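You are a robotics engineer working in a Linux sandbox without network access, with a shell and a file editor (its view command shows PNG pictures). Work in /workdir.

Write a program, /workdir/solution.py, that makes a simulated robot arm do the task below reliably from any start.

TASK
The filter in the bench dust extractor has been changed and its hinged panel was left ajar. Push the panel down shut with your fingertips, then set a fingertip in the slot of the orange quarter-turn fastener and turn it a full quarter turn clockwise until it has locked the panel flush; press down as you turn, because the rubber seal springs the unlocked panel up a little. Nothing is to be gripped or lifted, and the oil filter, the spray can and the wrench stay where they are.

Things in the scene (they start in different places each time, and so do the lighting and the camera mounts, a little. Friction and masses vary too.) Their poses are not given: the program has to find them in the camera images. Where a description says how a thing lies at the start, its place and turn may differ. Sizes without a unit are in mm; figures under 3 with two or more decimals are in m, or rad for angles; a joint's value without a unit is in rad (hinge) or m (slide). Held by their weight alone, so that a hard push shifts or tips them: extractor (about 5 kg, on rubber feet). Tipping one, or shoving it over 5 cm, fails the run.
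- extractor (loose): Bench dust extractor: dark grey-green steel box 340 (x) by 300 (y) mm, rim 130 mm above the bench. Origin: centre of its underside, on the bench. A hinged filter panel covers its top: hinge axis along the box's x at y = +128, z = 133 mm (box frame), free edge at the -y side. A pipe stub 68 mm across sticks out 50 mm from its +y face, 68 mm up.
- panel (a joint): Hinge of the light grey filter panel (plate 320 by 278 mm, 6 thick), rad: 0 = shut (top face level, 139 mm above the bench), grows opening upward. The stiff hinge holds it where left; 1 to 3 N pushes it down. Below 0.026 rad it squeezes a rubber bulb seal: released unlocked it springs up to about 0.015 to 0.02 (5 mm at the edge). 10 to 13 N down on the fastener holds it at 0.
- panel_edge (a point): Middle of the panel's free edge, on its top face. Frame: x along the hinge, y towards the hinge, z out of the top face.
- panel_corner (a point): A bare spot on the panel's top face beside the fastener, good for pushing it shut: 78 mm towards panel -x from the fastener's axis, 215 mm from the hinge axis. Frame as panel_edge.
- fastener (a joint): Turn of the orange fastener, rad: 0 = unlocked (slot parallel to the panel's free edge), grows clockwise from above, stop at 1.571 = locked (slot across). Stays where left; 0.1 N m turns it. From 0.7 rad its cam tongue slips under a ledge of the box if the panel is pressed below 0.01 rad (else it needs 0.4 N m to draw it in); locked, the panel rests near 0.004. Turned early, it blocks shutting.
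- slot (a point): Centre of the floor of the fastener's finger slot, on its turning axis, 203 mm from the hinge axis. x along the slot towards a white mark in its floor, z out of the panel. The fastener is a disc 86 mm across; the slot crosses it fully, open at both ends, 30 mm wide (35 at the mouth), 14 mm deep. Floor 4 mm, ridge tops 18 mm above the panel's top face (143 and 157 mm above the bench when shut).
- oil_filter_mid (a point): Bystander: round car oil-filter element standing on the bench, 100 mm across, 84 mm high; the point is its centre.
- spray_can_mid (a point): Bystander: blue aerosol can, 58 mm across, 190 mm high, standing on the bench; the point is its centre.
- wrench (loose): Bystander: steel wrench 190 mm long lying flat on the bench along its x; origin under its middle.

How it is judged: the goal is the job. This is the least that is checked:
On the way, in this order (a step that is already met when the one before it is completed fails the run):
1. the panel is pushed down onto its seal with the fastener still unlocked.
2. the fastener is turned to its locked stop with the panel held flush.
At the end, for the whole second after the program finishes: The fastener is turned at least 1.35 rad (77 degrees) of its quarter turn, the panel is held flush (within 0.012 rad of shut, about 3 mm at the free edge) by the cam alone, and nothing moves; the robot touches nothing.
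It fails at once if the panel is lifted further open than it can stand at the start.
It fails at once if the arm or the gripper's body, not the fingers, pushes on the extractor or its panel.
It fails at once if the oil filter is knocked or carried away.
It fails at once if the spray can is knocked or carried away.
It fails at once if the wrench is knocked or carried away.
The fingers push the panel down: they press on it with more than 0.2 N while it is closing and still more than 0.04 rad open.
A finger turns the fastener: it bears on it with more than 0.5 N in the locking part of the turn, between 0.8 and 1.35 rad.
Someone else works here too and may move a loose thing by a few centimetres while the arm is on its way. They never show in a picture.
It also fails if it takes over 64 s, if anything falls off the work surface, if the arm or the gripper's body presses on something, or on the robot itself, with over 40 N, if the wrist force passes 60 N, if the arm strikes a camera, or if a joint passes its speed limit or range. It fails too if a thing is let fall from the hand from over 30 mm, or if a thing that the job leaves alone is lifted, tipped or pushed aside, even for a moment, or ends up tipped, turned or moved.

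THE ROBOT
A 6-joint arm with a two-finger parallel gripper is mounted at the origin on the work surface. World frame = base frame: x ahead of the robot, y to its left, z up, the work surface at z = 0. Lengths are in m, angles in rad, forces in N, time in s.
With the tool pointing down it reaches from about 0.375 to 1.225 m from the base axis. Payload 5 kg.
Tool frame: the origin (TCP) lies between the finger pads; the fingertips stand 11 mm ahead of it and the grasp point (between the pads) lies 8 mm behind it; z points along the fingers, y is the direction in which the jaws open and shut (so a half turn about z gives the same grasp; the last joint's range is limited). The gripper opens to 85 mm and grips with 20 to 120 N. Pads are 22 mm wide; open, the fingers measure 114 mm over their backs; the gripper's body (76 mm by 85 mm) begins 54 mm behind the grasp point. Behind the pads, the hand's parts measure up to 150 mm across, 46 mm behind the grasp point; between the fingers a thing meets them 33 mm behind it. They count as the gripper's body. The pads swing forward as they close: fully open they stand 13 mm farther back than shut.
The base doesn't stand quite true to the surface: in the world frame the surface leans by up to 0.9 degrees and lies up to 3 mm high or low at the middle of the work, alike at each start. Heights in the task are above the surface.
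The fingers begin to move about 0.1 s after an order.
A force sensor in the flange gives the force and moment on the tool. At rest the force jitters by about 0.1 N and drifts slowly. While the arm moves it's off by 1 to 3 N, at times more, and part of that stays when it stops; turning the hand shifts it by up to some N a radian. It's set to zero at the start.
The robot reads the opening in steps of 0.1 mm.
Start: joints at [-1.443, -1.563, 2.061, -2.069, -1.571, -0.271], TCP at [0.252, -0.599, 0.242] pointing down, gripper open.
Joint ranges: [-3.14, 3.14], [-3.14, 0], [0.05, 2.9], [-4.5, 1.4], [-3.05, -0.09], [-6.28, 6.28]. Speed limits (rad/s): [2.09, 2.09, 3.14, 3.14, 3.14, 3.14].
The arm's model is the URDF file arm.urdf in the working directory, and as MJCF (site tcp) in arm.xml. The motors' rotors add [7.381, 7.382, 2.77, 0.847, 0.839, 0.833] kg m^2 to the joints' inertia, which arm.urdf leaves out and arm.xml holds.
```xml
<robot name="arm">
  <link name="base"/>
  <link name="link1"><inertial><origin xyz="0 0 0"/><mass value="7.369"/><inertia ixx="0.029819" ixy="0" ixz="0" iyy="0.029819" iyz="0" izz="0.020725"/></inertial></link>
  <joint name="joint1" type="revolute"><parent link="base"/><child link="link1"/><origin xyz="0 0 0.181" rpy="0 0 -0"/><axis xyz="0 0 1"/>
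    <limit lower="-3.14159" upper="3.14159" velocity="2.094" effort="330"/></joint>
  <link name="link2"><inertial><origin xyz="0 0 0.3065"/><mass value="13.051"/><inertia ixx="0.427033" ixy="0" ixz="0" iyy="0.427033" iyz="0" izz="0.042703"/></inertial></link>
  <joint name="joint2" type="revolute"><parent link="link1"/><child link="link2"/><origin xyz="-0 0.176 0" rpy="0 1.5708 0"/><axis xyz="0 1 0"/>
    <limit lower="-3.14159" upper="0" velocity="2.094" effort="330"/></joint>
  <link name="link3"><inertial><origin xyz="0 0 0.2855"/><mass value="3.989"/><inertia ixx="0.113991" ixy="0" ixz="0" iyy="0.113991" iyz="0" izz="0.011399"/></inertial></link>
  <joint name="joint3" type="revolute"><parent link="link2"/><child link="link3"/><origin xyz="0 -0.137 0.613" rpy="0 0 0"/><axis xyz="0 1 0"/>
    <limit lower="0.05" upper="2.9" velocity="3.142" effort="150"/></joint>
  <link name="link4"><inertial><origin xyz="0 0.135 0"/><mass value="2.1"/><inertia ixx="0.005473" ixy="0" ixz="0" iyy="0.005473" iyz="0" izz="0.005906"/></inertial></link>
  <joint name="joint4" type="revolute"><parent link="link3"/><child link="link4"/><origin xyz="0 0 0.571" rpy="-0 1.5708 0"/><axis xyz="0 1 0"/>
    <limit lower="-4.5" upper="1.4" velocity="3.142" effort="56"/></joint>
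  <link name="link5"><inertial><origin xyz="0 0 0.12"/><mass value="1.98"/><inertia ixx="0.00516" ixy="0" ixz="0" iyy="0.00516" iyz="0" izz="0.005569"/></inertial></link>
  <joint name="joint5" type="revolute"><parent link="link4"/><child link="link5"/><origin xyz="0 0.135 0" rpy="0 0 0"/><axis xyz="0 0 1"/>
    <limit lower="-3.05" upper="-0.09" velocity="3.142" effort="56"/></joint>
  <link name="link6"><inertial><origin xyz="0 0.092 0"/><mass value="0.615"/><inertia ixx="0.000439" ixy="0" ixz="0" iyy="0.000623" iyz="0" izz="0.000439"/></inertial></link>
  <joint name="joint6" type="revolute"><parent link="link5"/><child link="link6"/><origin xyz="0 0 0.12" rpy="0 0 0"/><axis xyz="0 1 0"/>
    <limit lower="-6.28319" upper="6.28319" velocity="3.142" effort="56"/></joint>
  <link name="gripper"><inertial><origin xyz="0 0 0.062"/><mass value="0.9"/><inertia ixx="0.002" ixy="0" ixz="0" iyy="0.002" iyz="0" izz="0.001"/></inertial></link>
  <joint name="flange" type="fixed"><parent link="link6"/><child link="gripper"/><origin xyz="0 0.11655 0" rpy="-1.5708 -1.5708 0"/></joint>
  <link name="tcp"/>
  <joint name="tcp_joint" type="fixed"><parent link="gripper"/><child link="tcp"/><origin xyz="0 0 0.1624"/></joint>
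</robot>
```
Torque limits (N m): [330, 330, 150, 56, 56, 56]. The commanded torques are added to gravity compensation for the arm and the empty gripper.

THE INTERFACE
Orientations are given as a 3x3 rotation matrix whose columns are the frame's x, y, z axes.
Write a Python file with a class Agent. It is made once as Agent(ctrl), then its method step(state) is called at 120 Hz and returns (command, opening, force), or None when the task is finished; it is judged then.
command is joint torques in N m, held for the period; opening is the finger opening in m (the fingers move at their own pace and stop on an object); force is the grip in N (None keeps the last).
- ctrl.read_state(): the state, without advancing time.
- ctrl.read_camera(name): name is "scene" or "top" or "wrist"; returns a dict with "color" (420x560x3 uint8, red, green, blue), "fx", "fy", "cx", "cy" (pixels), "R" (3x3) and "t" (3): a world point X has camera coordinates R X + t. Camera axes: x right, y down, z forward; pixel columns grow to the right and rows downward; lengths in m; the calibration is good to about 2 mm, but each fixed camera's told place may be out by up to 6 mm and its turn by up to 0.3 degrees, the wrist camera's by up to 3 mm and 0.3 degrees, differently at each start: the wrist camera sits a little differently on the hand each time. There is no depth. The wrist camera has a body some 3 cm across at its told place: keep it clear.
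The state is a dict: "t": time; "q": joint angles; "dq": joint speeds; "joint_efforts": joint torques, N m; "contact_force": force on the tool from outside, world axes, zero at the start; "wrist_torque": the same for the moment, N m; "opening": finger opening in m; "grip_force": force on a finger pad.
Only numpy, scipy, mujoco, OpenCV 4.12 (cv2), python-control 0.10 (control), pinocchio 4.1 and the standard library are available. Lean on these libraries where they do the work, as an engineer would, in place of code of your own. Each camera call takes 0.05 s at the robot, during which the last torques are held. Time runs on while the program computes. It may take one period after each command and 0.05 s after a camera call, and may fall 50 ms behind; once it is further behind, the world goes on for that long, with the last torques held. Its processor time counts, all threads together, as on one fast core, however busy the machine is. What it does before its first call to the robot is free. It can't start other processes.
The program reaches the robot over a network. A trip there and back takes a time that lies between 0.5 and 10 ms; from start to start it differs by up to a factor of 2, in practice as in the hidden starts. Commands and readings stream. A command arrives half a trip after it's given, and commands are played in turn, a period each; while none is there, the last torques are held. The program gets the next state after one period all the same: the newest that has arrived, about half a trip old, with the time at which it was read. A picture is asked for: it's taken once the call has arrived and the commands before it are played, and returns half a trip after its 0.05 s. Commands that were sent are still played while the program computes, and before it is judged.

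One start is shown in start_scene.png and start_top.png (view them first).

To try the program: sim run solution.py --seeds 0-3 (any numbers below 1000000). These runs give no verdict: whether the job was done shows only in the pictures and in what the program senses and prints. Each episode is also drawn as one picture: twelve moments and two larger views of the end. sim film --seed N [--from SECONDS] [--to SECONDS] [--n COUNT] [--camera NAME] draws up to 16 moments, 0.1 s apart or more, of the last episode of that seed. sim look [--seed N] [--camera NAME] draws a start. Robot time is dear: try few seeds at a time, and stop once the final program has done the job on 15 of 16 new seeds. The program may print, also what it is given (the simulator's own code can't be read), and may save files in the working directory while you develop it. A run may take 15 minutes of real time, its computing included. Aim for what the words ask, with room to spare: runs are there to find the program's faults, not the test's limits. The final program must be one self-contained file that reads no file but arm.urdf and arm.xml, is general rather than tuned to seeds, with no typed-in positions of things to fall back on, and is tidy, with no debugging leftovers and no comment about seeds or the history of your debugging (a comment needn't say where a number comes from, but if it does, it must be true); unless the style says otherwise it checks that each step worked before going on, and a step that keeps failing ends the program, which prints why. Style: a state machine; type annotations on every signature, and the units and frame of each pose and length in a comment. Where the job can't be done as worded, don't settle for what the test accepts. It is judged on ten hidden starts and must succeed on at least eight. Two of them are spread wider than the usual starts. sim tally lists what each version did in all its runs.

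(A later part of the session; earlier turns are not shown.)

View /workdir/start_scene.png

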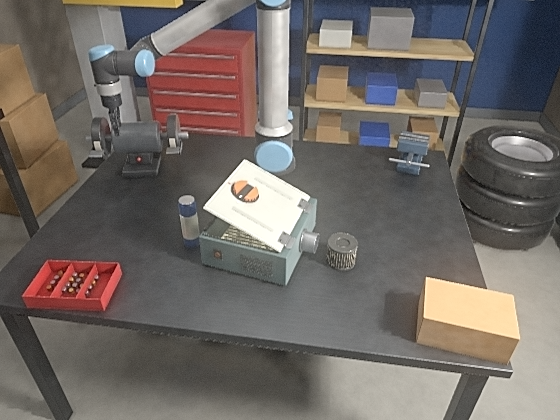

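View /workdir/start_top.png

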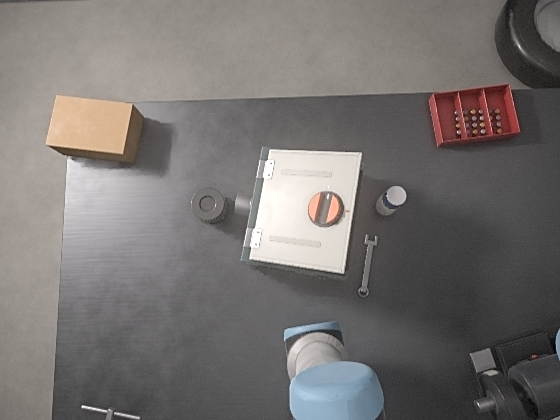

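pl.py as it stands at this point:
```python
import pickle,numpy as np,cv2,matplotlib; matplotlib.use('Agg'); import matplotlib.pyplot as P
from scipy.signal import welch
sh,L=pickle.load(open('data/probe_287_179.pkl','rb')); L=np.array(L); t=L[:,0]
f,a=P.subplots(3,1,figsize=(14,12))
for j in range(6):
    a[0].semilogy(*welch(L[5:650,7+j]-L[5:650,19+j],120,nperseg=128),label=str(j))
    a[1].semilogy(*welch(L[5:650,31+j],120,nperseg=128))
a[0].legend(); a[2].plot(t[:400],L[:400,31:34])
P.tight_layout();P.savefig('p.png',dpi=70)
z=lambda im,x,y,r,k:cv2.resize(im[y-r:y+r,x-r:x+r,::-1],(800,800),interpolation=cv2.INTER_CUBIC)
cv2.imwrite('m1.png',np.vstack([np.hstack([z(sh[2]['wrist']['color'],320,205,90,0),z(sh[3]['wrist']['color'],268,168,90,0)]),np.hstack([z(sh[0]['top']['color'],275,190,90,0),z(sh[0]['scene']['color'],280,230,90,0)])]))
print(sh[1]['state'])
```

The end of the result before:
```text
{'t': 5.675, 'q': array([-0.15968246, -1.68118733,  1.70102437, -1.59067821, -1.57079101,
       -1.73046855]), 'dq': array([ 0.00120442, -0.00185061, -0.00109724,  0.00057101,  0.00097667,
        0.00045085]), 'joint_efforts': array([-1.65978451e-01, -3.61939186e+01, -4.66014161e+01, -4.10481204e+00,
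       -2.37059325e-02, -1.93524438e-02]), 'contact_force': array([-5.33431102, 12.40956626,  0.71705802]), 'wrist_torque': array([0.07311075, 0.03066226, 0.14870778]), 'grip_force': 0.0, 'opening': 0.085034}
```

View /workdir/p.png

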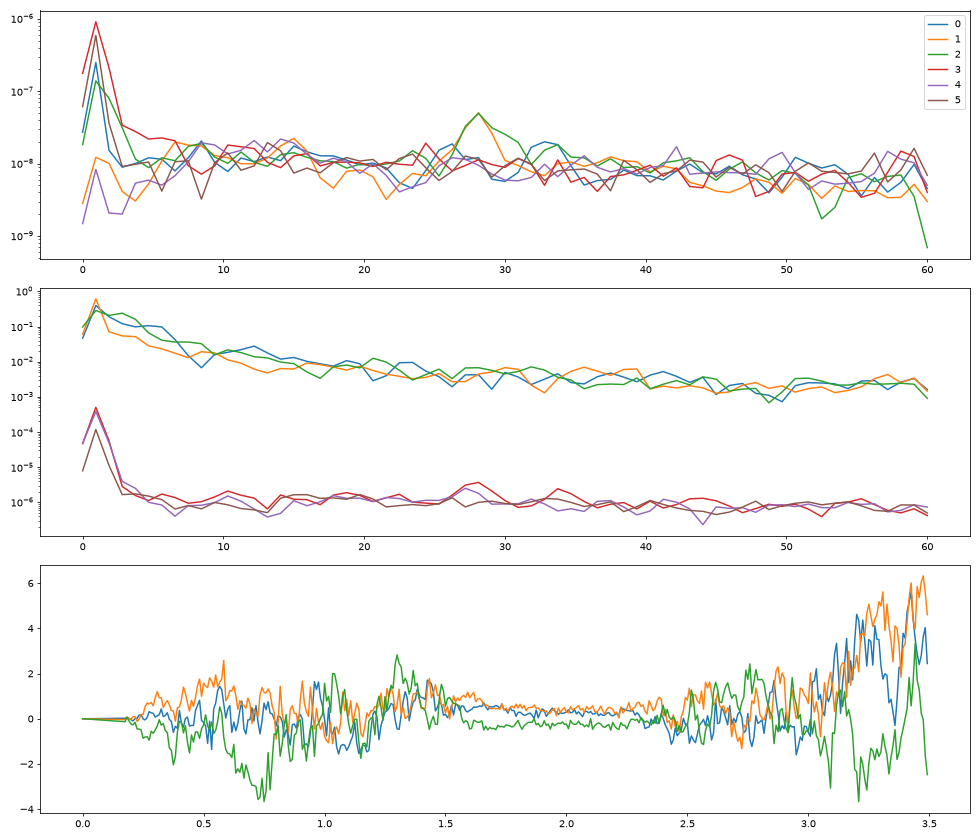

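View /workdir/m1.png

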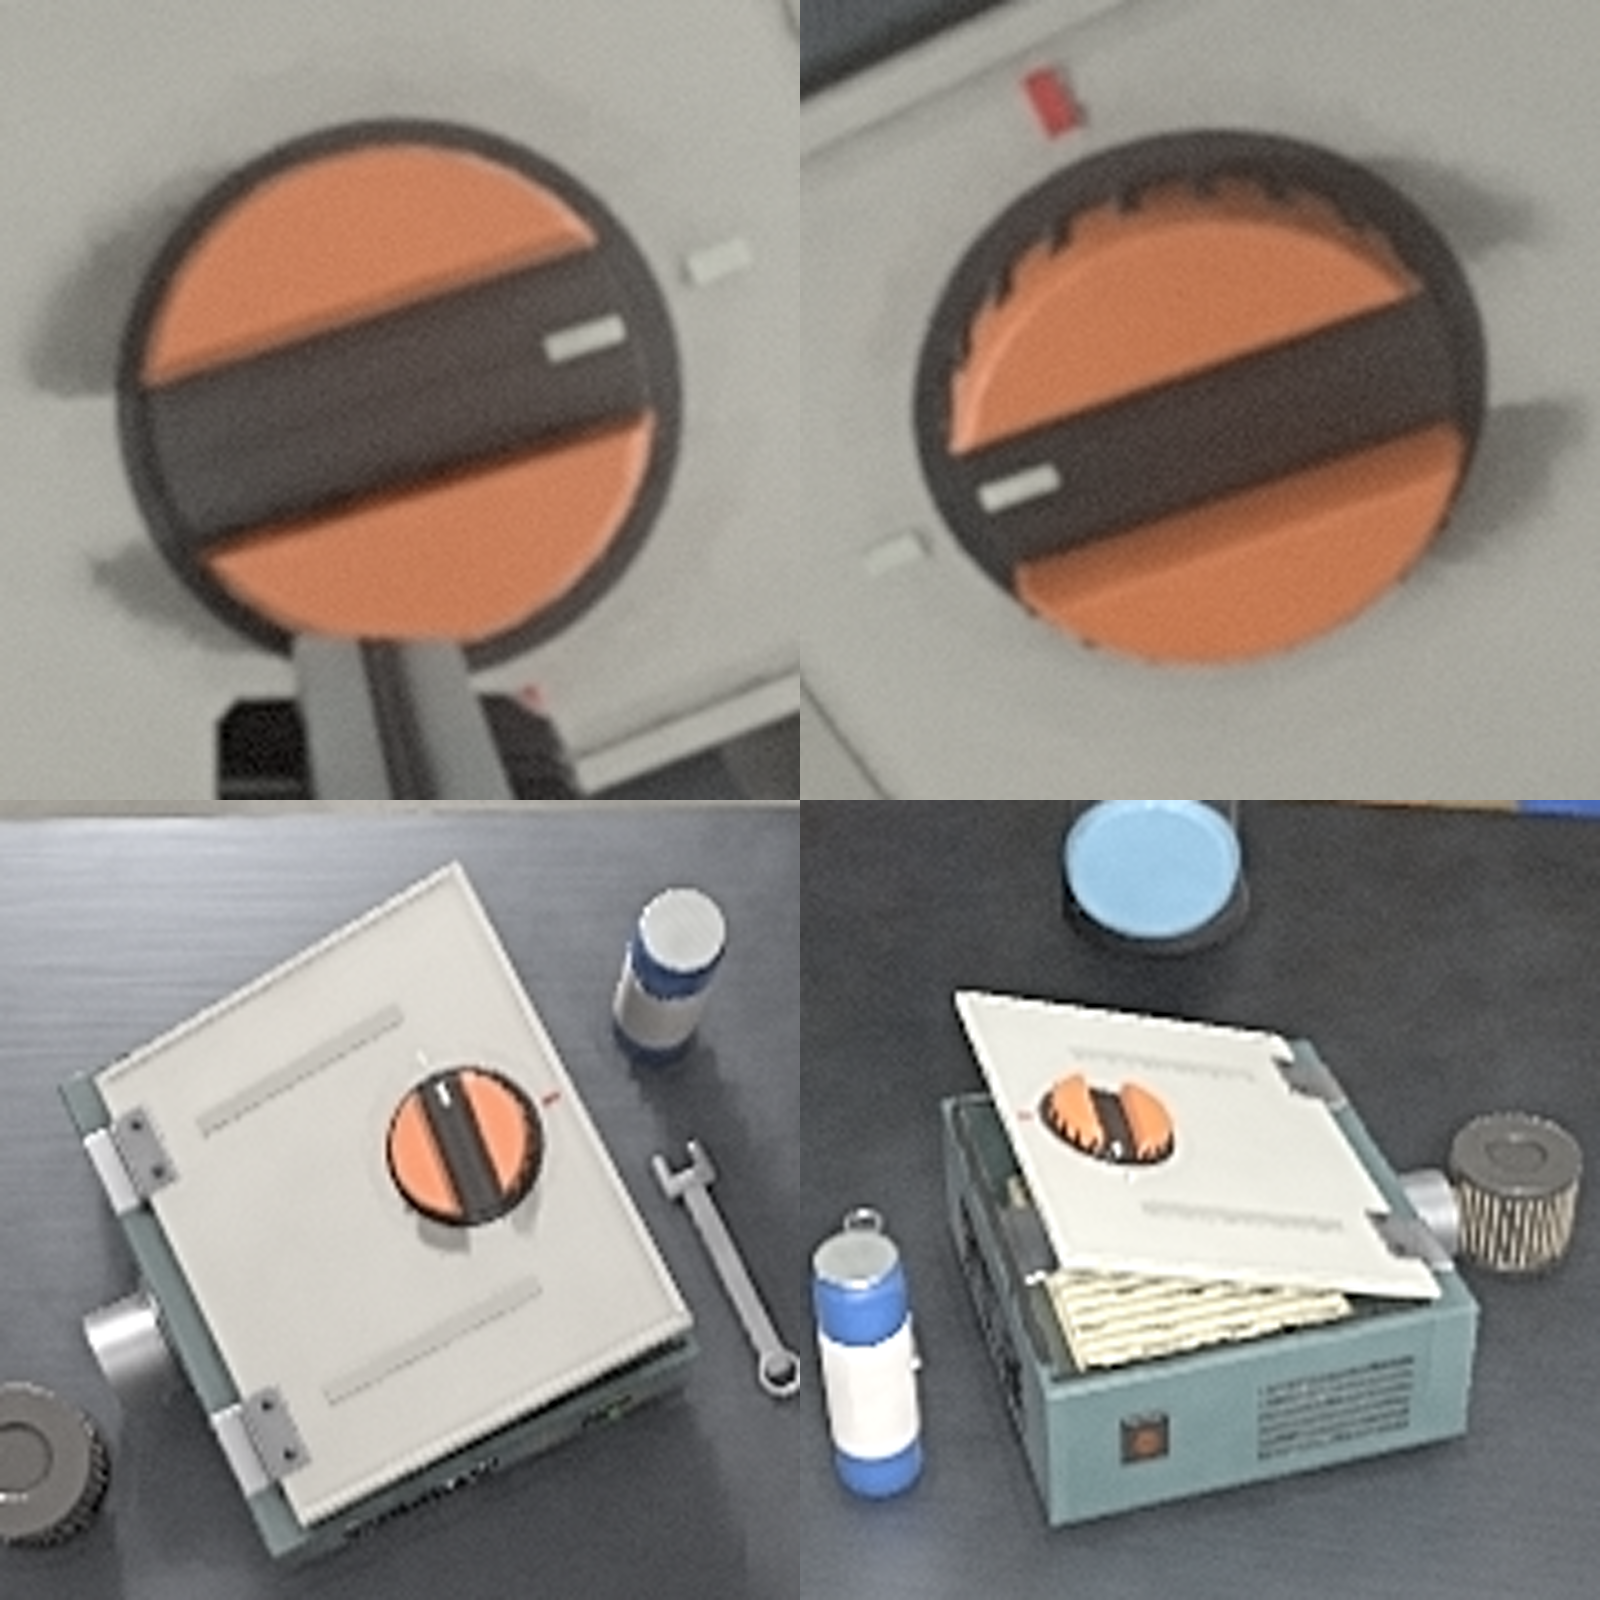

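```bash
cd /workdir; cat > solution.py <<'E'
"""Shut the dust extractor's filter panel and lock its quarter-turn fastener.

The panel is found by fitting a model of its edges to camera pictures. The shut fingertips push
it down along its arc. Then the fingertips, a little apart, stand in the fastener's slot like a
screwdriver blade, press down and turn it to its stop.

Units are m, rad, s, N and N m unless a comment says px. Frames:
  world   the robot's base frame, z up.
  tool    origin at the TCP, z along the fingers, y along the jaws' travel, camera on the +x side.
  panel   origin in the middle of the hinge axis, x along it, y from the free edge towards the
          hinge, z out of the top face.
  camera  x right, y down, z forward.
A "hand pose" is [x, y, z, yaw]: the TCP (m, world) and the heading of tool x (rad, about world z),
with the tool pointing straight down.
"""
from __future__ import annotations

from collections import Counter, deque
from enum import Enum, auto
from typing import Any, Callable, Generator, NamedTuple

import cv2
import mujoco
import numpy as np
from scipy.ndimage import map_coordinates
from scipy.optimize import least_squares

Array = np.ndarray

# The extractor.
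HINGE_HEIGHT = 0.133                        # m above the bench
FACE_Z = 0.006                              # m, panel z of the top face
HALF_WIDTH = 0.160                          # m, panel x of the side edges
FREE_EDGE_Y = -0.278                        # m, panel y of the free edge
FASTENER = np.array([0.0, -0.203, FACE_Z])  # m, panel frame: its axis on the top face
PUSH_SPOT = np.array([-0.078, -0.215, FACE_Z])  # m, panel frame
RING_RADIUS = 0.049                         # m, dark ring on the panel around the fastener
SLOT_FLOOR = 0.004                          # m above the top face
RIDGE_TOP = 0.018                           # m above the top face
SLOT_HALF_WIDTH = 0.015                     # m from the slot's centre line
LOCKED = np.pi / 2                          # rad, the fastener's stop

# The hand.
TIP_AHEAD = 0.011       # m, tool z of the shut fingertips
PAD_HALF_WIDTH = 0.011  # m along tool x
BLADE_OPENING = 0.048   # m between the pads while they stand in the slot
BLADE_SETBACK = 0.003   # m along tool -z, of the fingertips at that opening
NEAR_REACH = 0.42       # m from the base axis; nearer than this the arm is cramped

# Control.
DT = 1 / 120            # s
STIFFNESS = 100.0       # 1/s^2, per unit of inertia
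DAMPING = 17.0          # 1/s, per unit of inertia
YIELD_RATE = 6.0        # 1/s, at which a yielding target follows the hand
SHUT_FORCE = 14.0       # N down on the panel
TURN_FORCE = 18.0       # N down on the slot's floor
FEEL_FORCE = 1.5        # N down, just enough to stay in touch
BLOCKED_FORCE = 25.0    # N beyond what is meant
STOP_TORQUE = 0.8       # N m about world z: the fastener is at its stop
MAX_FAILURES = 3        # of any one step
TIME_LIMIT = 61.0       # s


class StepFailed(Exception):
    """A step's check did not pass; the message says why."""


def rot_z(angle: float) -> Array:
    """Rotation by angle (rad) about z."""
    c, s = np.cos(angle), np.sin(angle)
    return np.array([[c, -s, 0.0], [s, c, 0.0], [0.0, 0.0, 1.0]])


def rot_x(angle: float) -> Array:
    """Rotation by angle (rad) about x."""
    c, s = np.cos(angle), np.sin(angle)
    return np.array([[1.0, 0.0, 0.0], [0.0, c, -s], [0.0, s, c]])


def wrap(angle: float, centre: float, period: float) -> float:
    """The equivalent of angle within half a period of centre (all rad)."""
    return centre + (angle - centre + period / 2) % period - period / 2


def ease(u: float) -> float:
    """Minimum-jerk progress from 0 to 1."""
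    u = min(u, 1.0)
    return u ** 3 * (10 - 15 * u + 6 * u * u)


# ------------------------------------------------------------------------------------ vision

class Panel(NamedTuple):
    """Pose of the panel."""
    x: float      # m, world: middle of the hinge axis
    y: float      # m, world
    z: float      # m, world
    yaw: float    # rad about world z: heading of panel x
    angle: float  # rad open

    def to_world(self, points: Array) -> Array:
        """Points (m, panel frame) in the world frame (m)."""
        return points @ (rot_z(self.yaw) @ rot_x(-self.angle)).T + self[:3]


class View:
    """One picture with its calibration."""

    def __init__(self, shot: dict[str, Any]) -> None:
        self.rgb = np.ascontiguousarray(shot["color"])
        smooth = cv2.GaussianBlur(self.rgb.astype(np.float32), (0, 0), 0.8)
        self.whiteness = smooth.min(axis=2)
        self.redness = smooth[..., 0] - smooth[..., 2]
        self.focal = np.array([shot["fx"], shot["fy"]])        # px
        self.centre = np.array([shot["cx"], shot["cy"]])       # px
        self.rotation = np.array(shot["R"])                    # world to camera
        self.origin = -self.rotation.T @ np.array(shot["t"])   # m, world
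        self.last_row = self.rgb.shape[0] - 1.0                # px, end of the usable part

    def project(self, points: Array, shift: Array | float = 0.0) -> Array:
        """Pixels of points (m, world), the camera displaced by shift (m, camera frame)."""
        local = (points - self.origin) @ self.rotation.T - shift
        return local[..., :2] / local[..., 2:] * self.focal + self.centre

    def at_height(self, pixels: Array, height: float) -> Array:
        """Points (m, world) where the pixels' rays reach a height (m, world z)."""
        rays = np.insert((pixels - self.centre) / self.focal, 2, 1.0, axis=-1) @ self.rotation
        return self.origin + rays * (height - self.origin[2]) / rays[..., 2:]

    def shows(self, pixels: Array) -> Array:
        """Which pixels lie in the usable part of the picture."""
        return np.all((pixels >= 0) & (pixels <= [self.rgb.shape[1] - 1, self.last_row]), axis=-1)


class Edges(NamedTuple):
    """Edges found in a picture for those of a model's points that are in view."""
    index: Array    # into the model's points
    pixels: Array   # px
    normals: Array  # unit vectors in the picture
    clear: Array    # whether a distinct edge was there


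def sample(image: Array, pixels: Array) -> Array:
    """Interpolated values of an image at pixels (column, row)."""
    return map_coordinates(image, [pixels[..., 1], pixels[..., 0]], order=1, mode="nearest")


def panel_outline() -> tuple[Array, Array, Array]:
    """Edge points (m, panel frame), unit vectors to their dark side, and which are on the ring."""
    points, darkward = [], []
    for u in np.linspace(0.04, 0.96, 30):
        points += [[-HALF_WIDTH, u * FREE_EDGE_Y, FACE_Z], [HALF_WIDTH, u * FREE_EDGE_Y, FACE_Z],
                   [(2 * u - 1) * HALF_WIDTH, FREE_EDGE_Y, FACE_Z]]
        darkward += [[-1, 0, 0], [1, 0, 0], [0, -1, 0]]
    straight = len(points)
    for bearing in np.linspace(0, 2 * np.pi, 60, endpoint=False):
        radial = rot_z(bearing)[:, 0]
        points.append(FASTENER + RING_RADIUS * radial)
        darkward.append(-radial)
    return np.array(points), np.array(darkward), np.arange(len(points)) >= straight


OUTLINE, DARKWARD, ON_RING = panel_outline()


def find_edges(view: View, image: Array, points: Array, beyond: Array, shift: Array,
               reach: float) -> Edges:
    """Steepest fall of image within reach (px) of points, heading for beyond (both m, world)."""
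    pixels = view.project(points, shift)
    normals = view.project(beyond, shift) - pixels
    normals /= np.linalg.norm(normals, axis=1, keepdims=True)
    index = np.flatnonzero(view.shows(pixels + reach * normals)
                           & view.shows(pixels - reach * normals))
    pixels, normals = pixels[index], normals[index]
    steps = np.arange(-reach, reach + 0.1, 0.25)  # px
    lines = pixels[:, None] + steps[:, None] * normals[:, None]
    fall = sample(image, lines - 0.75 * normals[:, None]) \
        - sample(image, lines + 0.75 * normals[:, None])
    return Edges(index, pixels + steps[fall.argmax(axis=1), None] * normals, normals,
                 fall.max(axis=1) > 8)


def edge_errors(view: View, edges: Edges, panel: Panel, shift: Array) -> Array:
    """Distances (px) from the panel's projected outline to the edges found."""
    predicted = view.project(panel.to_world(OUTLINE[edges.index]), shift)
    return np.sum((predicted - edges.pixels) * edges.normals, axis=1)


def fit_panel(views: list[View], guess: Panel, shift: Array) -> tuple[Panel, Array]:
    """Refine the panel's pose in views from one camera, displaced by shift (m, camera frame).

    Given several views, the displacement is refined too.
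    """
    shift_spread = 0.002 if len(views) > 1 else 1e-5  # m
    height_spread = 0.002                             # m

    def residuals(values: Array, found: list[Edges]) -> Array:
        errors = np.concatenate([
            edge_errors(view, edges, Panel(*values[:5]), values[5:])[edges.clear]
            for view, edges in zip(views, found)])
        return np.r_[np.sign(errors) * np.sqrt(np.log1p(errors ** 2)),  # Cauchy loss
                     (values[2] - HINGE_HEIGHT) / height_spread,
                     (values[5:] - shift) / shift_spread]

    values = np.r_[guess, shift]
    for reach in (14, 8, 4):  # px
        panel = Panel(*values[:5])
        found = [find_edges(view, view.whiteness, panel.to_world(OUTLINE),
                            panel.to_world(OUTLINE + 0.001 * DARKWARD), values[5:], reach)
                 for view in views]
        values = least_squares(residuals, values, args=(found,), x_scale="jac", max_nfev=15).x
    panel = Panel(*values[:5])
    for view, edges in zip(views, found):
        fits = edges.clear & (np.abs(edge_errors(view, edges, panel, values[5:])) < 2.0)
        for part in (ON_RING[edges.index], ~ON_RING[edges.index]):
            if fits[part].sum() < max(8, 0.5 * part.sum()):
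                raise StepFailed("the panel's outline does not match the picture")
    return panel, values[5:]


def find_fastener(view: View) -> Array:
    """Centre (px) of the largest orange patch that light grey surrounds."""
    hsv = cv2.cvtColor(view.rgb, cv2.COLOR_RGB2HSV)
    orange = cv2.morphologyEx(cv2.inRange(hsv, (3, 80, 80), (22, 255, 255)),
                              cv2.MORPH_OPEN, np.ones((3, 3), np.uint8))
    grey = ((hsv[..., 1] < 60) & (hsv[..., 2] > 120)).astype(np.float32)
    _, _, stats, centres = cv2.connectedComponentsWithStats(orange)
    areas, centres = stats[1:, cv2.CC_STAT_AREA], centres[1:]
    circle = -DARKWARD[ON_RING, :2]
    for ridge in np.argsort(-areas):
        size = np.sqrt(areas[ridge])  # px, for one of the two ridges nearly the disc's radius
        both = np.linalg.norm(centres - centres[ridge], axis=1) < 2.2 * size
        centre = np.average(centres[both], axis=0, weights=areas[both])
        paired = areas[both].sum() > 1.3 * areas[ridge]
        if size > 6 and paired and sample(grey, centre + 1.6 * size * circle).mean() > 0.6:
            return centre
    raise StepFailed("the orange fastener is not in view")


def locate_panel(view: View, shift: Array) -> Panel:
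    """Find the panel without a guess; shift is the camera's displacement (m, camera frame)."""
    pixel = find_fastener(view)
    guesses = []
    for angle in np.arange(0.0, 1.0, 0.05):
        arm = rot_x(-angle) @ (FASTENER + [0, 0, 0.7 * RIDGE_TOP])  # m from the hinge, box axes
        seen = view.at_height(pixel, HINGE_HEIGHT + arm[2])         # m, world
        guesses += [Panel(*(seen - rot_z(yaw) @ arm), yaw, angle)
                    for yaw in np.arange(-np.pi, np.pi, 0.07)]
    probes = OUTLINE + np.multiply.outer([-0.005, 0.005], DARKWARD)  # m, panel frame
    pixels = view.project(np.array([guess.to_world(probes) for guess in guesses]), shift)
    values = sample(view.whiteness, pixels)
    contrast = np.clip(values[:, 0] - values[:, 1], -60, 60) * view.shows(pixels).all(axis=1)
    return fit_panel([view], guesses[contrast.sum(axis=1).argmax()], shift)[0]


def measure_turn(view: View, panel: Panel, shift: Array) -> float:
    """The fastener's turn (rad, clockwise from unlocked), seen from above on the shut panel."""
    def placed(points: Array, turn: float) -> Array:
        """Points (m from the fastener's foot, x along the slot) in the world frame (m)."""
        return panel.to_world(FASTENER + points @ rot_z(-turn).T)

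    along = np.linspace(-0.030, 0.030, 25)  # m along the slot
    height = (SLOT_FLOOR + RIDGE_TOP) / 2   # m above the top face
    strip = np.array([[x, y, height] for x in along for y in np.linspace(-0.016, 0.016, 9)])
    turn = min(np.arange(-np.pi / 4, 3 * np.pi / 4, 0.03),
               key=lambda t: sample(view.redness, view.project(placed(strip, t), shift)).sum())
    slopes = []
    for side in (-1, 1):
        wall = np.array([[x, side * SLOT_HALF_WIDTH, height] for x in along])
        points = placed(wall, turn)
        edges = find_edges(view, view.redness, points, placed(wall * [1, 0.9, 1], turn), shift, 12)
        if edges.clear.sum() < 0.6 * len(along):
            raise StepFailed("the slot's walls cannot be made out")
        seen = view.at_height(edges.pixels[edges.clear], points[:, 2].mean())
        seen = (seen @ rot_z(panel.yaw - turn))[:, :2].astype(np.float32)  # m, x along the slot
        dx, dy = cv2.fitLine(seen, cv2.DIST_L1, 0, 1e-5, 1e-4).ravel()[:2]
        slopes.append(np.arctan(dy / dx))
    return float(turn - np.mean(slopes))


# --------------------------------------------------------------------------------------- arm

Motion = Generator[None, None, None]  # yields once per control period


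class Arm:
    """Compliant computed-torque control of a downward-pointing hand, and its basic motions."""

    def __init__(self) -> None:
        self.model = mujoco.MjModel.from_xml_path("arm.xml")
        self.model.opt.gravity[:] = 0  # the robot compensates gravity itself
        self.model.opt.disableflags |= mujoco.mjtDisableBit.mjDSBL_CONSTRAINT
        self.data = mujoco.MjData(self.model)
        self.q, self.dq = np.zeros(6), np.zeros(6)                # rad, rad/s: measured
        self.q_target, self.dq_target = np.zeros(6), np.zeros(6)  # rad, rad/s
        self.pose = np.zeros(4)    # measured hand pose
        self.target = np.zeros(4)  # commanded hand pose
        self.opening = 0.0         # m between the pads, commanded
        self.down_force = 0.0      # N along world -z, commanded
        self.coasting = False      # no torque but gravity's, ahead of a pause in control
        self.wrenches: deque[Array] = deque(maxlen=8)
        self.wrench_zero = np.zeros(6)
        self.feedback = deque([np.zeros(6)] * 3, maxlen=3)

    def kinematics(self, q: Array) -> tuple[Array, Array, Array]:
        """The TCP's position (m), rotation and Jacobian, all world frame, at joints q (rad)."""
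        self.data.qpos[:] = q
        mujoco.mj_kinematics(self.model, self.data)
        mujoco.mj_comPos(self.model, self.data)
        tcp, jacobian = self.data.site("tcp"), np.zeros((6, 6))
        mujoco.mj_jacSite(self.model, self.data, jacobian[:3], jacobian[3:], tcp.id)
        return tcp.xpos.copy(), tcp.xmat.reshape(3, 3).copy(), jacobian

    def sense(self, state: dict[str, Any]) -> None:
        """Take in the robot's newest state; the first one also sets the target."""
        self.q, self.dq = np.array(state["q"]), np.array(state["dq"])
        position, rotation, _ = self.kinematics(self.q)
        yaw = wrap(np.arctan2(rotation[1, 0], rotation[0, 0]), self.target[3], 2 * np.pi)
        self.pose = np.r_[position, yaw]
        if not self.wrenches:
            self.target = self.pose.copy()
            self.q_target = self.solve(self.target, self.q)
        self.wrenches.append(np.r_[state["contact_force"], state["wrist_torque"]])

    def wrench(self) -> Array:
        """Smoothed force (N) and moment (N m) on the tool since the last tare, world axes."""
        return np.mean(self.wrenches, axis=0) - self.wrench_zero

    def tare(self) -> None:
        """Take the present force and moment as zero."""
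        self.wrench_zero = np.mean(self.wrenches, axis=0)

    def solve(self, pose: Array, q: Array) -> Array:
        """Joint angles (rad) for a hand pose, by Newton steps from the nearby angles q."""
        wanted = rot_z(pose[3]) @ rot_x(np.pi)
        for _ in range(2):
            position, rotation, jacobian = self.kinematics(q)
            twist = 0.5 * np.cross(rotation.T, wanted.T).sum(axis=0)
            q = q + np.linalg.solve(jacobian, np.r_[pose[:3] - position, twist])
        return q

    def torques(self) -> Array:
        """Joint torques (N m) that follow the target and exert the downward force."""
        q_target = self.solve(self.target, self.q_target)
        dq_target = (q_target - self.q_target) / DT
        ddq_target = np.clip((dq_target - self.dq_target) / DT, -6.0, 6.0)
        self.q_target, self.dq_target = q_target, dq_target
        self.feedback.append(STIFFNESS * (q_target - self.q) + DAMPING * (dq_target - self.dq))
        if self.coasting:
            return np.zeros(6)
        jacobian = self.kinematics(self.q)[2]
        self.data.qvel[:] = self.dq
        # Averaging samples two periods apart notches out 30 Hz, near the arm's flexible mode.
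        self.data.qacc[:] = ddq_target + (self.feedback[0] + self.feedback[2]) / 2
        mujoco.mj_inverse(self.model, self.data)
        return self.data.qfrc_inverse - self.down_force * jacobian[2]

    def give_way(self, axes: list[int]) -> None:
        """Let these entries of the target follow the hand, without commanding a speed."""
        before = self.solve(self.target, self.q_target)
        self.target[axes] += YIELD_RATE * DT * (self.pose - self.target)[axes]
        self.q_target = self.q_target + self.solve(self.target, before) - before

    def wait(self, duration: float) -> Motion:
        """Keep the target for a duration (s)."""
        for _ in range(round(duration / DT)):
            yield

    def move(self, goal: Array, speed: float = 0.3) -> Motion:
        """Move straight to a hand pose at a mean speed (m/s) or less."""
        start = self.target.copy()
        distance, turn = np.linalg.norm((goal - start)[:3]), abs(goal[3] - start[3])  # m, rad
        ticks = round((0.6 + max(distance / speed, turn / 1.4)) / DT)
        for tick in range(1, ticks + 1):
            self.target = start + ease(tick / ticks) * (goal - start)
            yield

    def descend(self, lowest: float) -> Motion:
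        """Sink slowly until something holds the hand back above a TCP height (m, world z)."""
        elapsed = 0.0
        while self.pose[2] - self.target[2] < 0.0015:
            if self.pose[2] < lowest:
                raise StepFailed("the fingertips met nothing on their way down")
            elapsed += DT
            self.target[2] -= 0.018 * ease(elapsed / 0.3) * DT
            yield

    def press(self, force: float, duration: float, free_yaw: bool = False) -> Motion:
        """Ramp the downward force (N) over a duration (s) and settle; contact sets the height."""
        start = self.down_force
        for tick in range(round((duration + 0.5) / DT)):
            self.down_force = start + ease(tick * DT / duration) * (force - start)
            self.give_way([2, 3] if free_yaw else [2])
            yield


# -------------------------------------------------------------------------------------- task

class State(Enum):
    FIND = auto()    # find the panel with a fixed camera
    SURVEY = auto()  # measure it from above with the wrist camera
    SHUT = auto()    # push it down onto its seal
    AIM = auto()     # check that it is down and measure the slot
    INSERT = auto()  # set the fingertips in the slot and press the panel flush
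    TURN = auto()    # turn to the stop and feel that the cam holds
    VERIFY = auto()  # withdraw and see that the slot stands across
    DONE = auto()


Step = Generator[None, None, State]  # a motion that ends by naming the next state

RETRY_FROM = {State.FIND: State.FIND, State.SURVEY: State.FIND, State.SHUT: State.SURVEY,
              State.AIM: State.SURVEY, State.INSERT: State.AIM, State.TURN: State.AIM,
              State.VERIFY: State.AIM}


class Agent:
    """The task's state machine."""

    def __init__(self, ctrl: Any) -> None:
        cv2.setNumThreads(1)
        self.ctrl = ctrl
        self.arm = Arm()
        self.panel: Panel | None = None
        self.camera_shift = np.zeros(3)  # m, camera frame: wrist camera's true less its told place
        self.flush_z = 0.0               # m, world z of the top face when pressed shut, by touch
        self.slot_turn = 0.0             # rad, the fastener's turn when last seen
        self.lookout = np.zeros(4)       # hand pose above the start, out of the cameras' way
        self.state = State.FIND
        self.machine = self.run()

    def step(self, state: dict[str, Any]) -> tuple[Array, float, float] | None:
        """One control period: joint torques (N m), finger opening (m) and grip (N)."""
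        self.arm.sense(state)
        if state["t"] > TIME_LIMIT:
            print(f"Giving up: out of time in {self.state.name}.")
            return None
        try:
            next(self.machine)
        except StopIteration:
            return None
        return self.arm.torques(), self.arm.opening, 60.0

    def run(self) -> Motion:
        """Run the states; after a failed check, back off and try again from an earlier one."""
        steps: dict[State, Callable[[], Step]] = {
            State.FIND: self.find, State.SURVEY: self.survey, State.SHUT: self.shut,
            State.AIM: self.aim, State.INSERT: self.insert, State.TURN: self.turn,
            State.VERIFY: self.verify}
        failures: Counter[State] = Counter()
        self.lookout = self.arm.target + [0, 0, 0.22, 0]
        while self.state is not State.DONE:
            try:
                self.state = yield from steps[self.state]()
            except StepFailed as reason:
                print(f"{self.state.name} failed: {reason}.")
                failures[self.state] += 1
                if self.state in (State.SHUT, State.INSERT, State.TURN):
                    yield from self.lift_off()
                if failures[self.state] == MAX_FAILURES:
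                    print(f"Giving up: {self.state.name} keeps failing: {reason}.")
                    return
                self.state = RETRY_FROM[self.state]
        print(f"Panel shut and locked: the fastener stands at {self.slot_turn:.2f} rad.")

    def look(self, camera: str) -> Generator[None, None, View]:
        """Come to rest, clear of contact, zero the force sensor and take a picture."""
        yield from self.arm.wait(0.4)
        self.arm.tare()
        self.arm.coasting = True
        yield
        self.arm.coasting = False
        view = View(self.ctrl.read_camera(camera))
        if camera == "wrist":  # the fingers fill the picture below their tips
            pose = self.arm.pose
            tip = pose[:3] + rot_z(pose[3]) @ [PAD_HALF_WIDTH, 0, -TIP_AHEAD]  # m, world
            view.last_row = view.project(tip)[1] - 12
        return view

    def look_down(self, height: float, yaw: float) -> Generator[None, None, View]:
        """Picture the fastener with the TCP a height (m) above it, at a yaw (rad, world)."""
        place = self.panel.to_world(FASTENER) + rot_z(yaw) @ [-0.045, -0.015, height]  # m, world
        yield from self.arm.move(np.r_[place, yaw])
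        return (yield from self.look("wrist"))

    def confirm_unmoved(self) -> Motion:
        """Check, just before touching it, that the panel is still where it was measured."""
        view = yield from self.look("wrist")
        edges = find_edges(view, view.whiteness, self.panel.to_world(OUTLINE),
                           self.panel.to_world(OUTLINE + 0.001 * DARKWARD), self.camera_shift, 14)
        ring = edges.clear[ON_RING[edges.index]]
        if ring.sum() < max(5, 0.7 * len(ring)):
            raise StepFailed("the extractor has moved")

    def hingeward_yaw(self) -> float:
        """Hand yaw (rad, world) with tool x towards the hinge and room left to turn clockwise."""
        return wrap(self.panel.yaw + np.pi / 2, self.lookout[3] + np.pi, 2 * np.pi)

    def lift_off(self) -> Motion:
        """Take off any force and raise the fingertips straight up, clear of the fastener."""
        if self.arm.down_force > FEEL_FORCE:
            yield from self.arm.press(FEEL_FORCE, 0.5, free_yaw=True)
        self.arm.down_force = 0.0
        yield from self.arm.move(self.arm.target + [0, 0, 0.05, 0], speed=0.1)

    def find(self) -> Step:
        """Find the panel roughly, with the hand raised out of the way."""
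        yield from self.arm.move(self.lookout)
        try:
            self.panel = locate_panel((yield from self.look("top")), np.zeros(3))
        except StepFailed:
            self.panel = locate_panel((yield from self.look("scene")), np.zeros(3))
        return State.SURVEY

    def survey(self) -> Step:
        """Measure the panel from high enough to see it even if it has been moved."""
        self.arm.opening = 0.0
        view = yield from self.look_down(0.24, self.hingeward_yaw())
        self.panel = locate_panel(view, self.camera_shift)
        return State.SHUT

    def push_pose(self, angle: float) -> Array:
        """Hand pose with the fingertips' edge on the push spot of the panel at angle (rad)."""
        spot = PUSH_SPOT  # m, panel frame; mirrored about the fastener if too near the base
        if np.linalg.norm(self.panel.to_world(spot)[:2]) < NEAR_REACH:
            spot = spot * [-1, 1, 1]
        yaw = self.hingeward_yaw()
        contact = self.panel._replace(angle=angle).to_world(spot)  # m, world
        return np.r_[contact + rot_z(yaw) @ [PAD_HALF_WIDTH, 0, TIP_AHEAD], yaw]

    def shut(self) -> Step:
        """Follow the panel's arc down with the shut fingertips and press it onto its seal."""
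        arm = self.arm
        start = self.panel.angle + 0.14  # rad; the fingertips are 30 mm off the panel
        yield from arm.move(self.push_pose(start), speed=0.2)
        yield from self.confirm_unmoved()
        ticks = round((1.5 + 4.0 * start) / DT)
        for tick in range(1, ticks + 1):
            arm.target = self.push_pose(start * (1 - ease(tick / ticks)))
            if np.linalg.norm(arm.wrench()[:3]) > BLOCKED_FORCE:
                raise StepFailed("something blocks the panel")
            yield
        yield from arm.press(SHUT_FORCE, 0.8)
        self.flush_z = arm.pose[2] - TIP_AHEAD
        if arm.wrench()[2] < SHUT_FORCE / 2 or abs(self.flush_z - HINGE_HEIGHT - FACE_Z) > 0.011:
            raise StepFailed("the fingertips did not come to rest on a shut panel")
        yield from self.lift_off()
        self.panel = self.panel._replace(angle=0.0)
        return State.AIM

    def aim(self) -> Step:
        """Measure the slot in two views half a turn apart, which cancel the camera's offset."""
        self.arm.opening = BLADE_OPENING
        yaw = self.hingeward_yaw()
        views = []
        for heading in sorted((yaw, yaw - np.pi), key=lambda h: abs(h - self.arm.target[3])):
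            views.append((yield from self.look_down(0.15, heading)))
            self.panel = locate_panel(views[-1], self.camera_shift)
        self.panel, self.camera_shift = fit_panel(views, self.panel, np.zeros(3))
        if np.linalg.norm(self.camera_shift) > 0.009:
            self.camera_shift = np.zeros(3)
            raise StepFailed("the extractor has moved between the two views")
        if self.panel.angle > 0.08:
            raise StepFailed("the panel still stands open")
        self.slot_turn = float(np.mean([measure_turn(view, self.panel, self.camera_shift)
                                        for view in views]))
        return State.INSERT

    def insert(self) -> Step:
        """Lower the fingertips into the slot, either side of its axis, and press on its floor."""
        arm = self.arm
        x, y, _ = self.panel.to_world(FASTENER)                         # m, world
        seated = self.flush_z + SLOT_FLOOR + TIP_AHEAD - BLADE_SETBACK  # m, world z of the TCP
        yaw = wrap(self.panel.yaw + np.pi / 2 - self.slot_turn, arm.target[3] + 0.5, np.pi)
        yield from arm.move(np.array([x, y, seated + 0.032, yaw]), speed=0.15)
        yield from self.confirm_unmoved()
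        yield from arm.descend(seated - 0.008)
        if arm.pose[2] > seated + 0.009:
            raise StepFailed("the fingertips landed on the fastener's ridges")
        yield from arm.press(TURN_FORCE, 0.8)
        if abs(arm.pose[2] - seated) > 0.005 or arm.wrench()[2] < TURN_FORCE / 2:
            raise StepFailed("the fingertips do not hold the panel flush by the slot's floor")
        return State.TURN

    def turn(self) -> Step:
        """Turn clockwise, pressing down, until the stop is felt; then ease off."""
        arm = self.arm
        stop_yaw = arm.target[3] - (LOCKED - self.slot_turn)  # rad, world, but for the slot's play
        elapsed = 0.0
        while arm.wrench()[5] < STOP_TORQUE:
            to_go = arm.target[3] - stop_yaw  # rad
            if to_go < -0.4:
                raise StepFailed("the fastener's stop was not felt")
            if np.linalg.norm(arm.wrench()[:3] - [0, 0, TURN_FORCE]) > BLOCKED_FORCE:
                raise StepFailed("the fingertips jam in the slot")
            elapsed += DT
            arm.target[3] -= np.interp(to_go, [0, 0.3], [0.15, 0.6]) * ease(elapsed / 0.5) * DT
            arm.give_way([2])
            yield
        if arm.pose[3] - stop_yaw > 0.1:
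            raise StepFailed("the fastener jams short of its stop")
        pressed = arm.pose[2]  # m, world z of the TCP
        yield from arm.press(TURN_FORCE, 0.1, free_yaw=True)
        yield from arm.press(FEEL_FORCE, 0.8, free_yaw=True)
        if arm.pose[2] - pressed > 0.0025:
            raise StepFailed("the panel springs up again: the cam does not hold it")
        yield from self.lift_off()
        return State.VERIFY

    def verify(self) -> Step:
        """See from above that the fastener has stayed at its stop."""
        view = yield from self.look_down(0.15, self.arm.target[3])
        self.panel = locate_panel(view, self.camera_shift)
        self.slot_turn = measure_turn(view, self.panel, self.camera_shift)
        if abs(self.slot_turn - LOCKED) > 0.1:
            raise StepFailed(f"the fastener stands at {self.slot_turn:.2f} rad, not at its stop")
        yield from self.arm.wait(0.5)
        return State.DONE
E
cat > cal.py <<'E'
import pickle,time,numpy as np,cv2,solution as S
from scipy.optimize import least_squares
np.set_printoptions(precision=4,suppress=True,linewidth=150)
sh,L=pickle.load(open('data/probe_287_179.pkl','rb'))
z=np.zeros(3);vs=[];ims=[]
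for i,n in[(0,'top'),(0,'scene'),(1,'scene'),(1,'wrist'),(2,'wrist'),(3,'wrist')]:
    v=S.View(sh[i][n])
    if n=='wrist': v.last_row=250; vs.append(v)
    t=time.process_time(); im=v.rgb[...,::-1].copy()
    try:
        p=S.locate_panel(v,z); print(n,np.array(p),p.to_world(S.FASTENER),time.process_time()-t)
        for u in v.project(p.to_world(S.OUTLINE)): cv2.circle(im,tuple(np.round(u).astype(int).tolist()),1,(0,255,0),-1)
    except S.StepFailed as e: print(n,e)
    ims.append(im)
cv2.imwrite('m1.png',np.vstack([np.hstack(ims[:3]),np.hstack(ims[3:])]))
F=[S.find_edges(v,v.whiteness,p.to_world(S.OUTLINE),p.to_world(S.OUTLINE+.001*S.DARKWARD),z,14) for v in vs]
k=np.where(S.ON_RING,3,np.arange(150)%3)
def res(x):
    O=S.OUTLINE+S.DARKWARD*x[8:][k][:,None]
    return np.concatenate([np.sum((v.project(S.Panel(*x[:5]).to_world(O[e.index]),x[5:8])-e.pixels)*e.normals,1)[e.clear] for v,e in zip(vs,F)]+[x[5:8]/.003])
r=least_squares(res,np.r_[p,z,0,0,0,0],loss='cauchy',x_scale='jac');print(r.x,np.percentile(abs(r.fun),[50,80,95]))
E
python cal.py
```

View /workdir/m1.png

```text
top [0.5786 0.2395 0.1353 0.4199 0.3414] [0.6557 0.0666 0.2089] 0.11824544000000015
scene [0.598  0.215  0.1353 0.5363 0.4281] [0.6911 0.0584 0.225 ] 0.10003253000000001
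scene [0.5964 0.2168 0.1355 0.5254 0.4189] [0.6882 0.0585 0.2236] 0.10131925999999991
wrist [0.5832 0.2307 0.1346 0.42   0.3459] [0.6602 0.0581 0.209 ] 0.09430572000000015
wrist [0.5834 0.2317 0.1345 0.4175 0.3431] [0.6601 0.0588 0.2084] 0.09958500000000003
wrist [0.5872 0.2319 0.1348 0.4245 0.3331] [0.6655 0.0589 0.2069] 0.10707822
[ 0.5872  0.2319  0.1348  0.4245  0.3331  0.     -0.      0.      0.     -0.009   0.     -0.    ] [3.5    5.25   6.9615]
```

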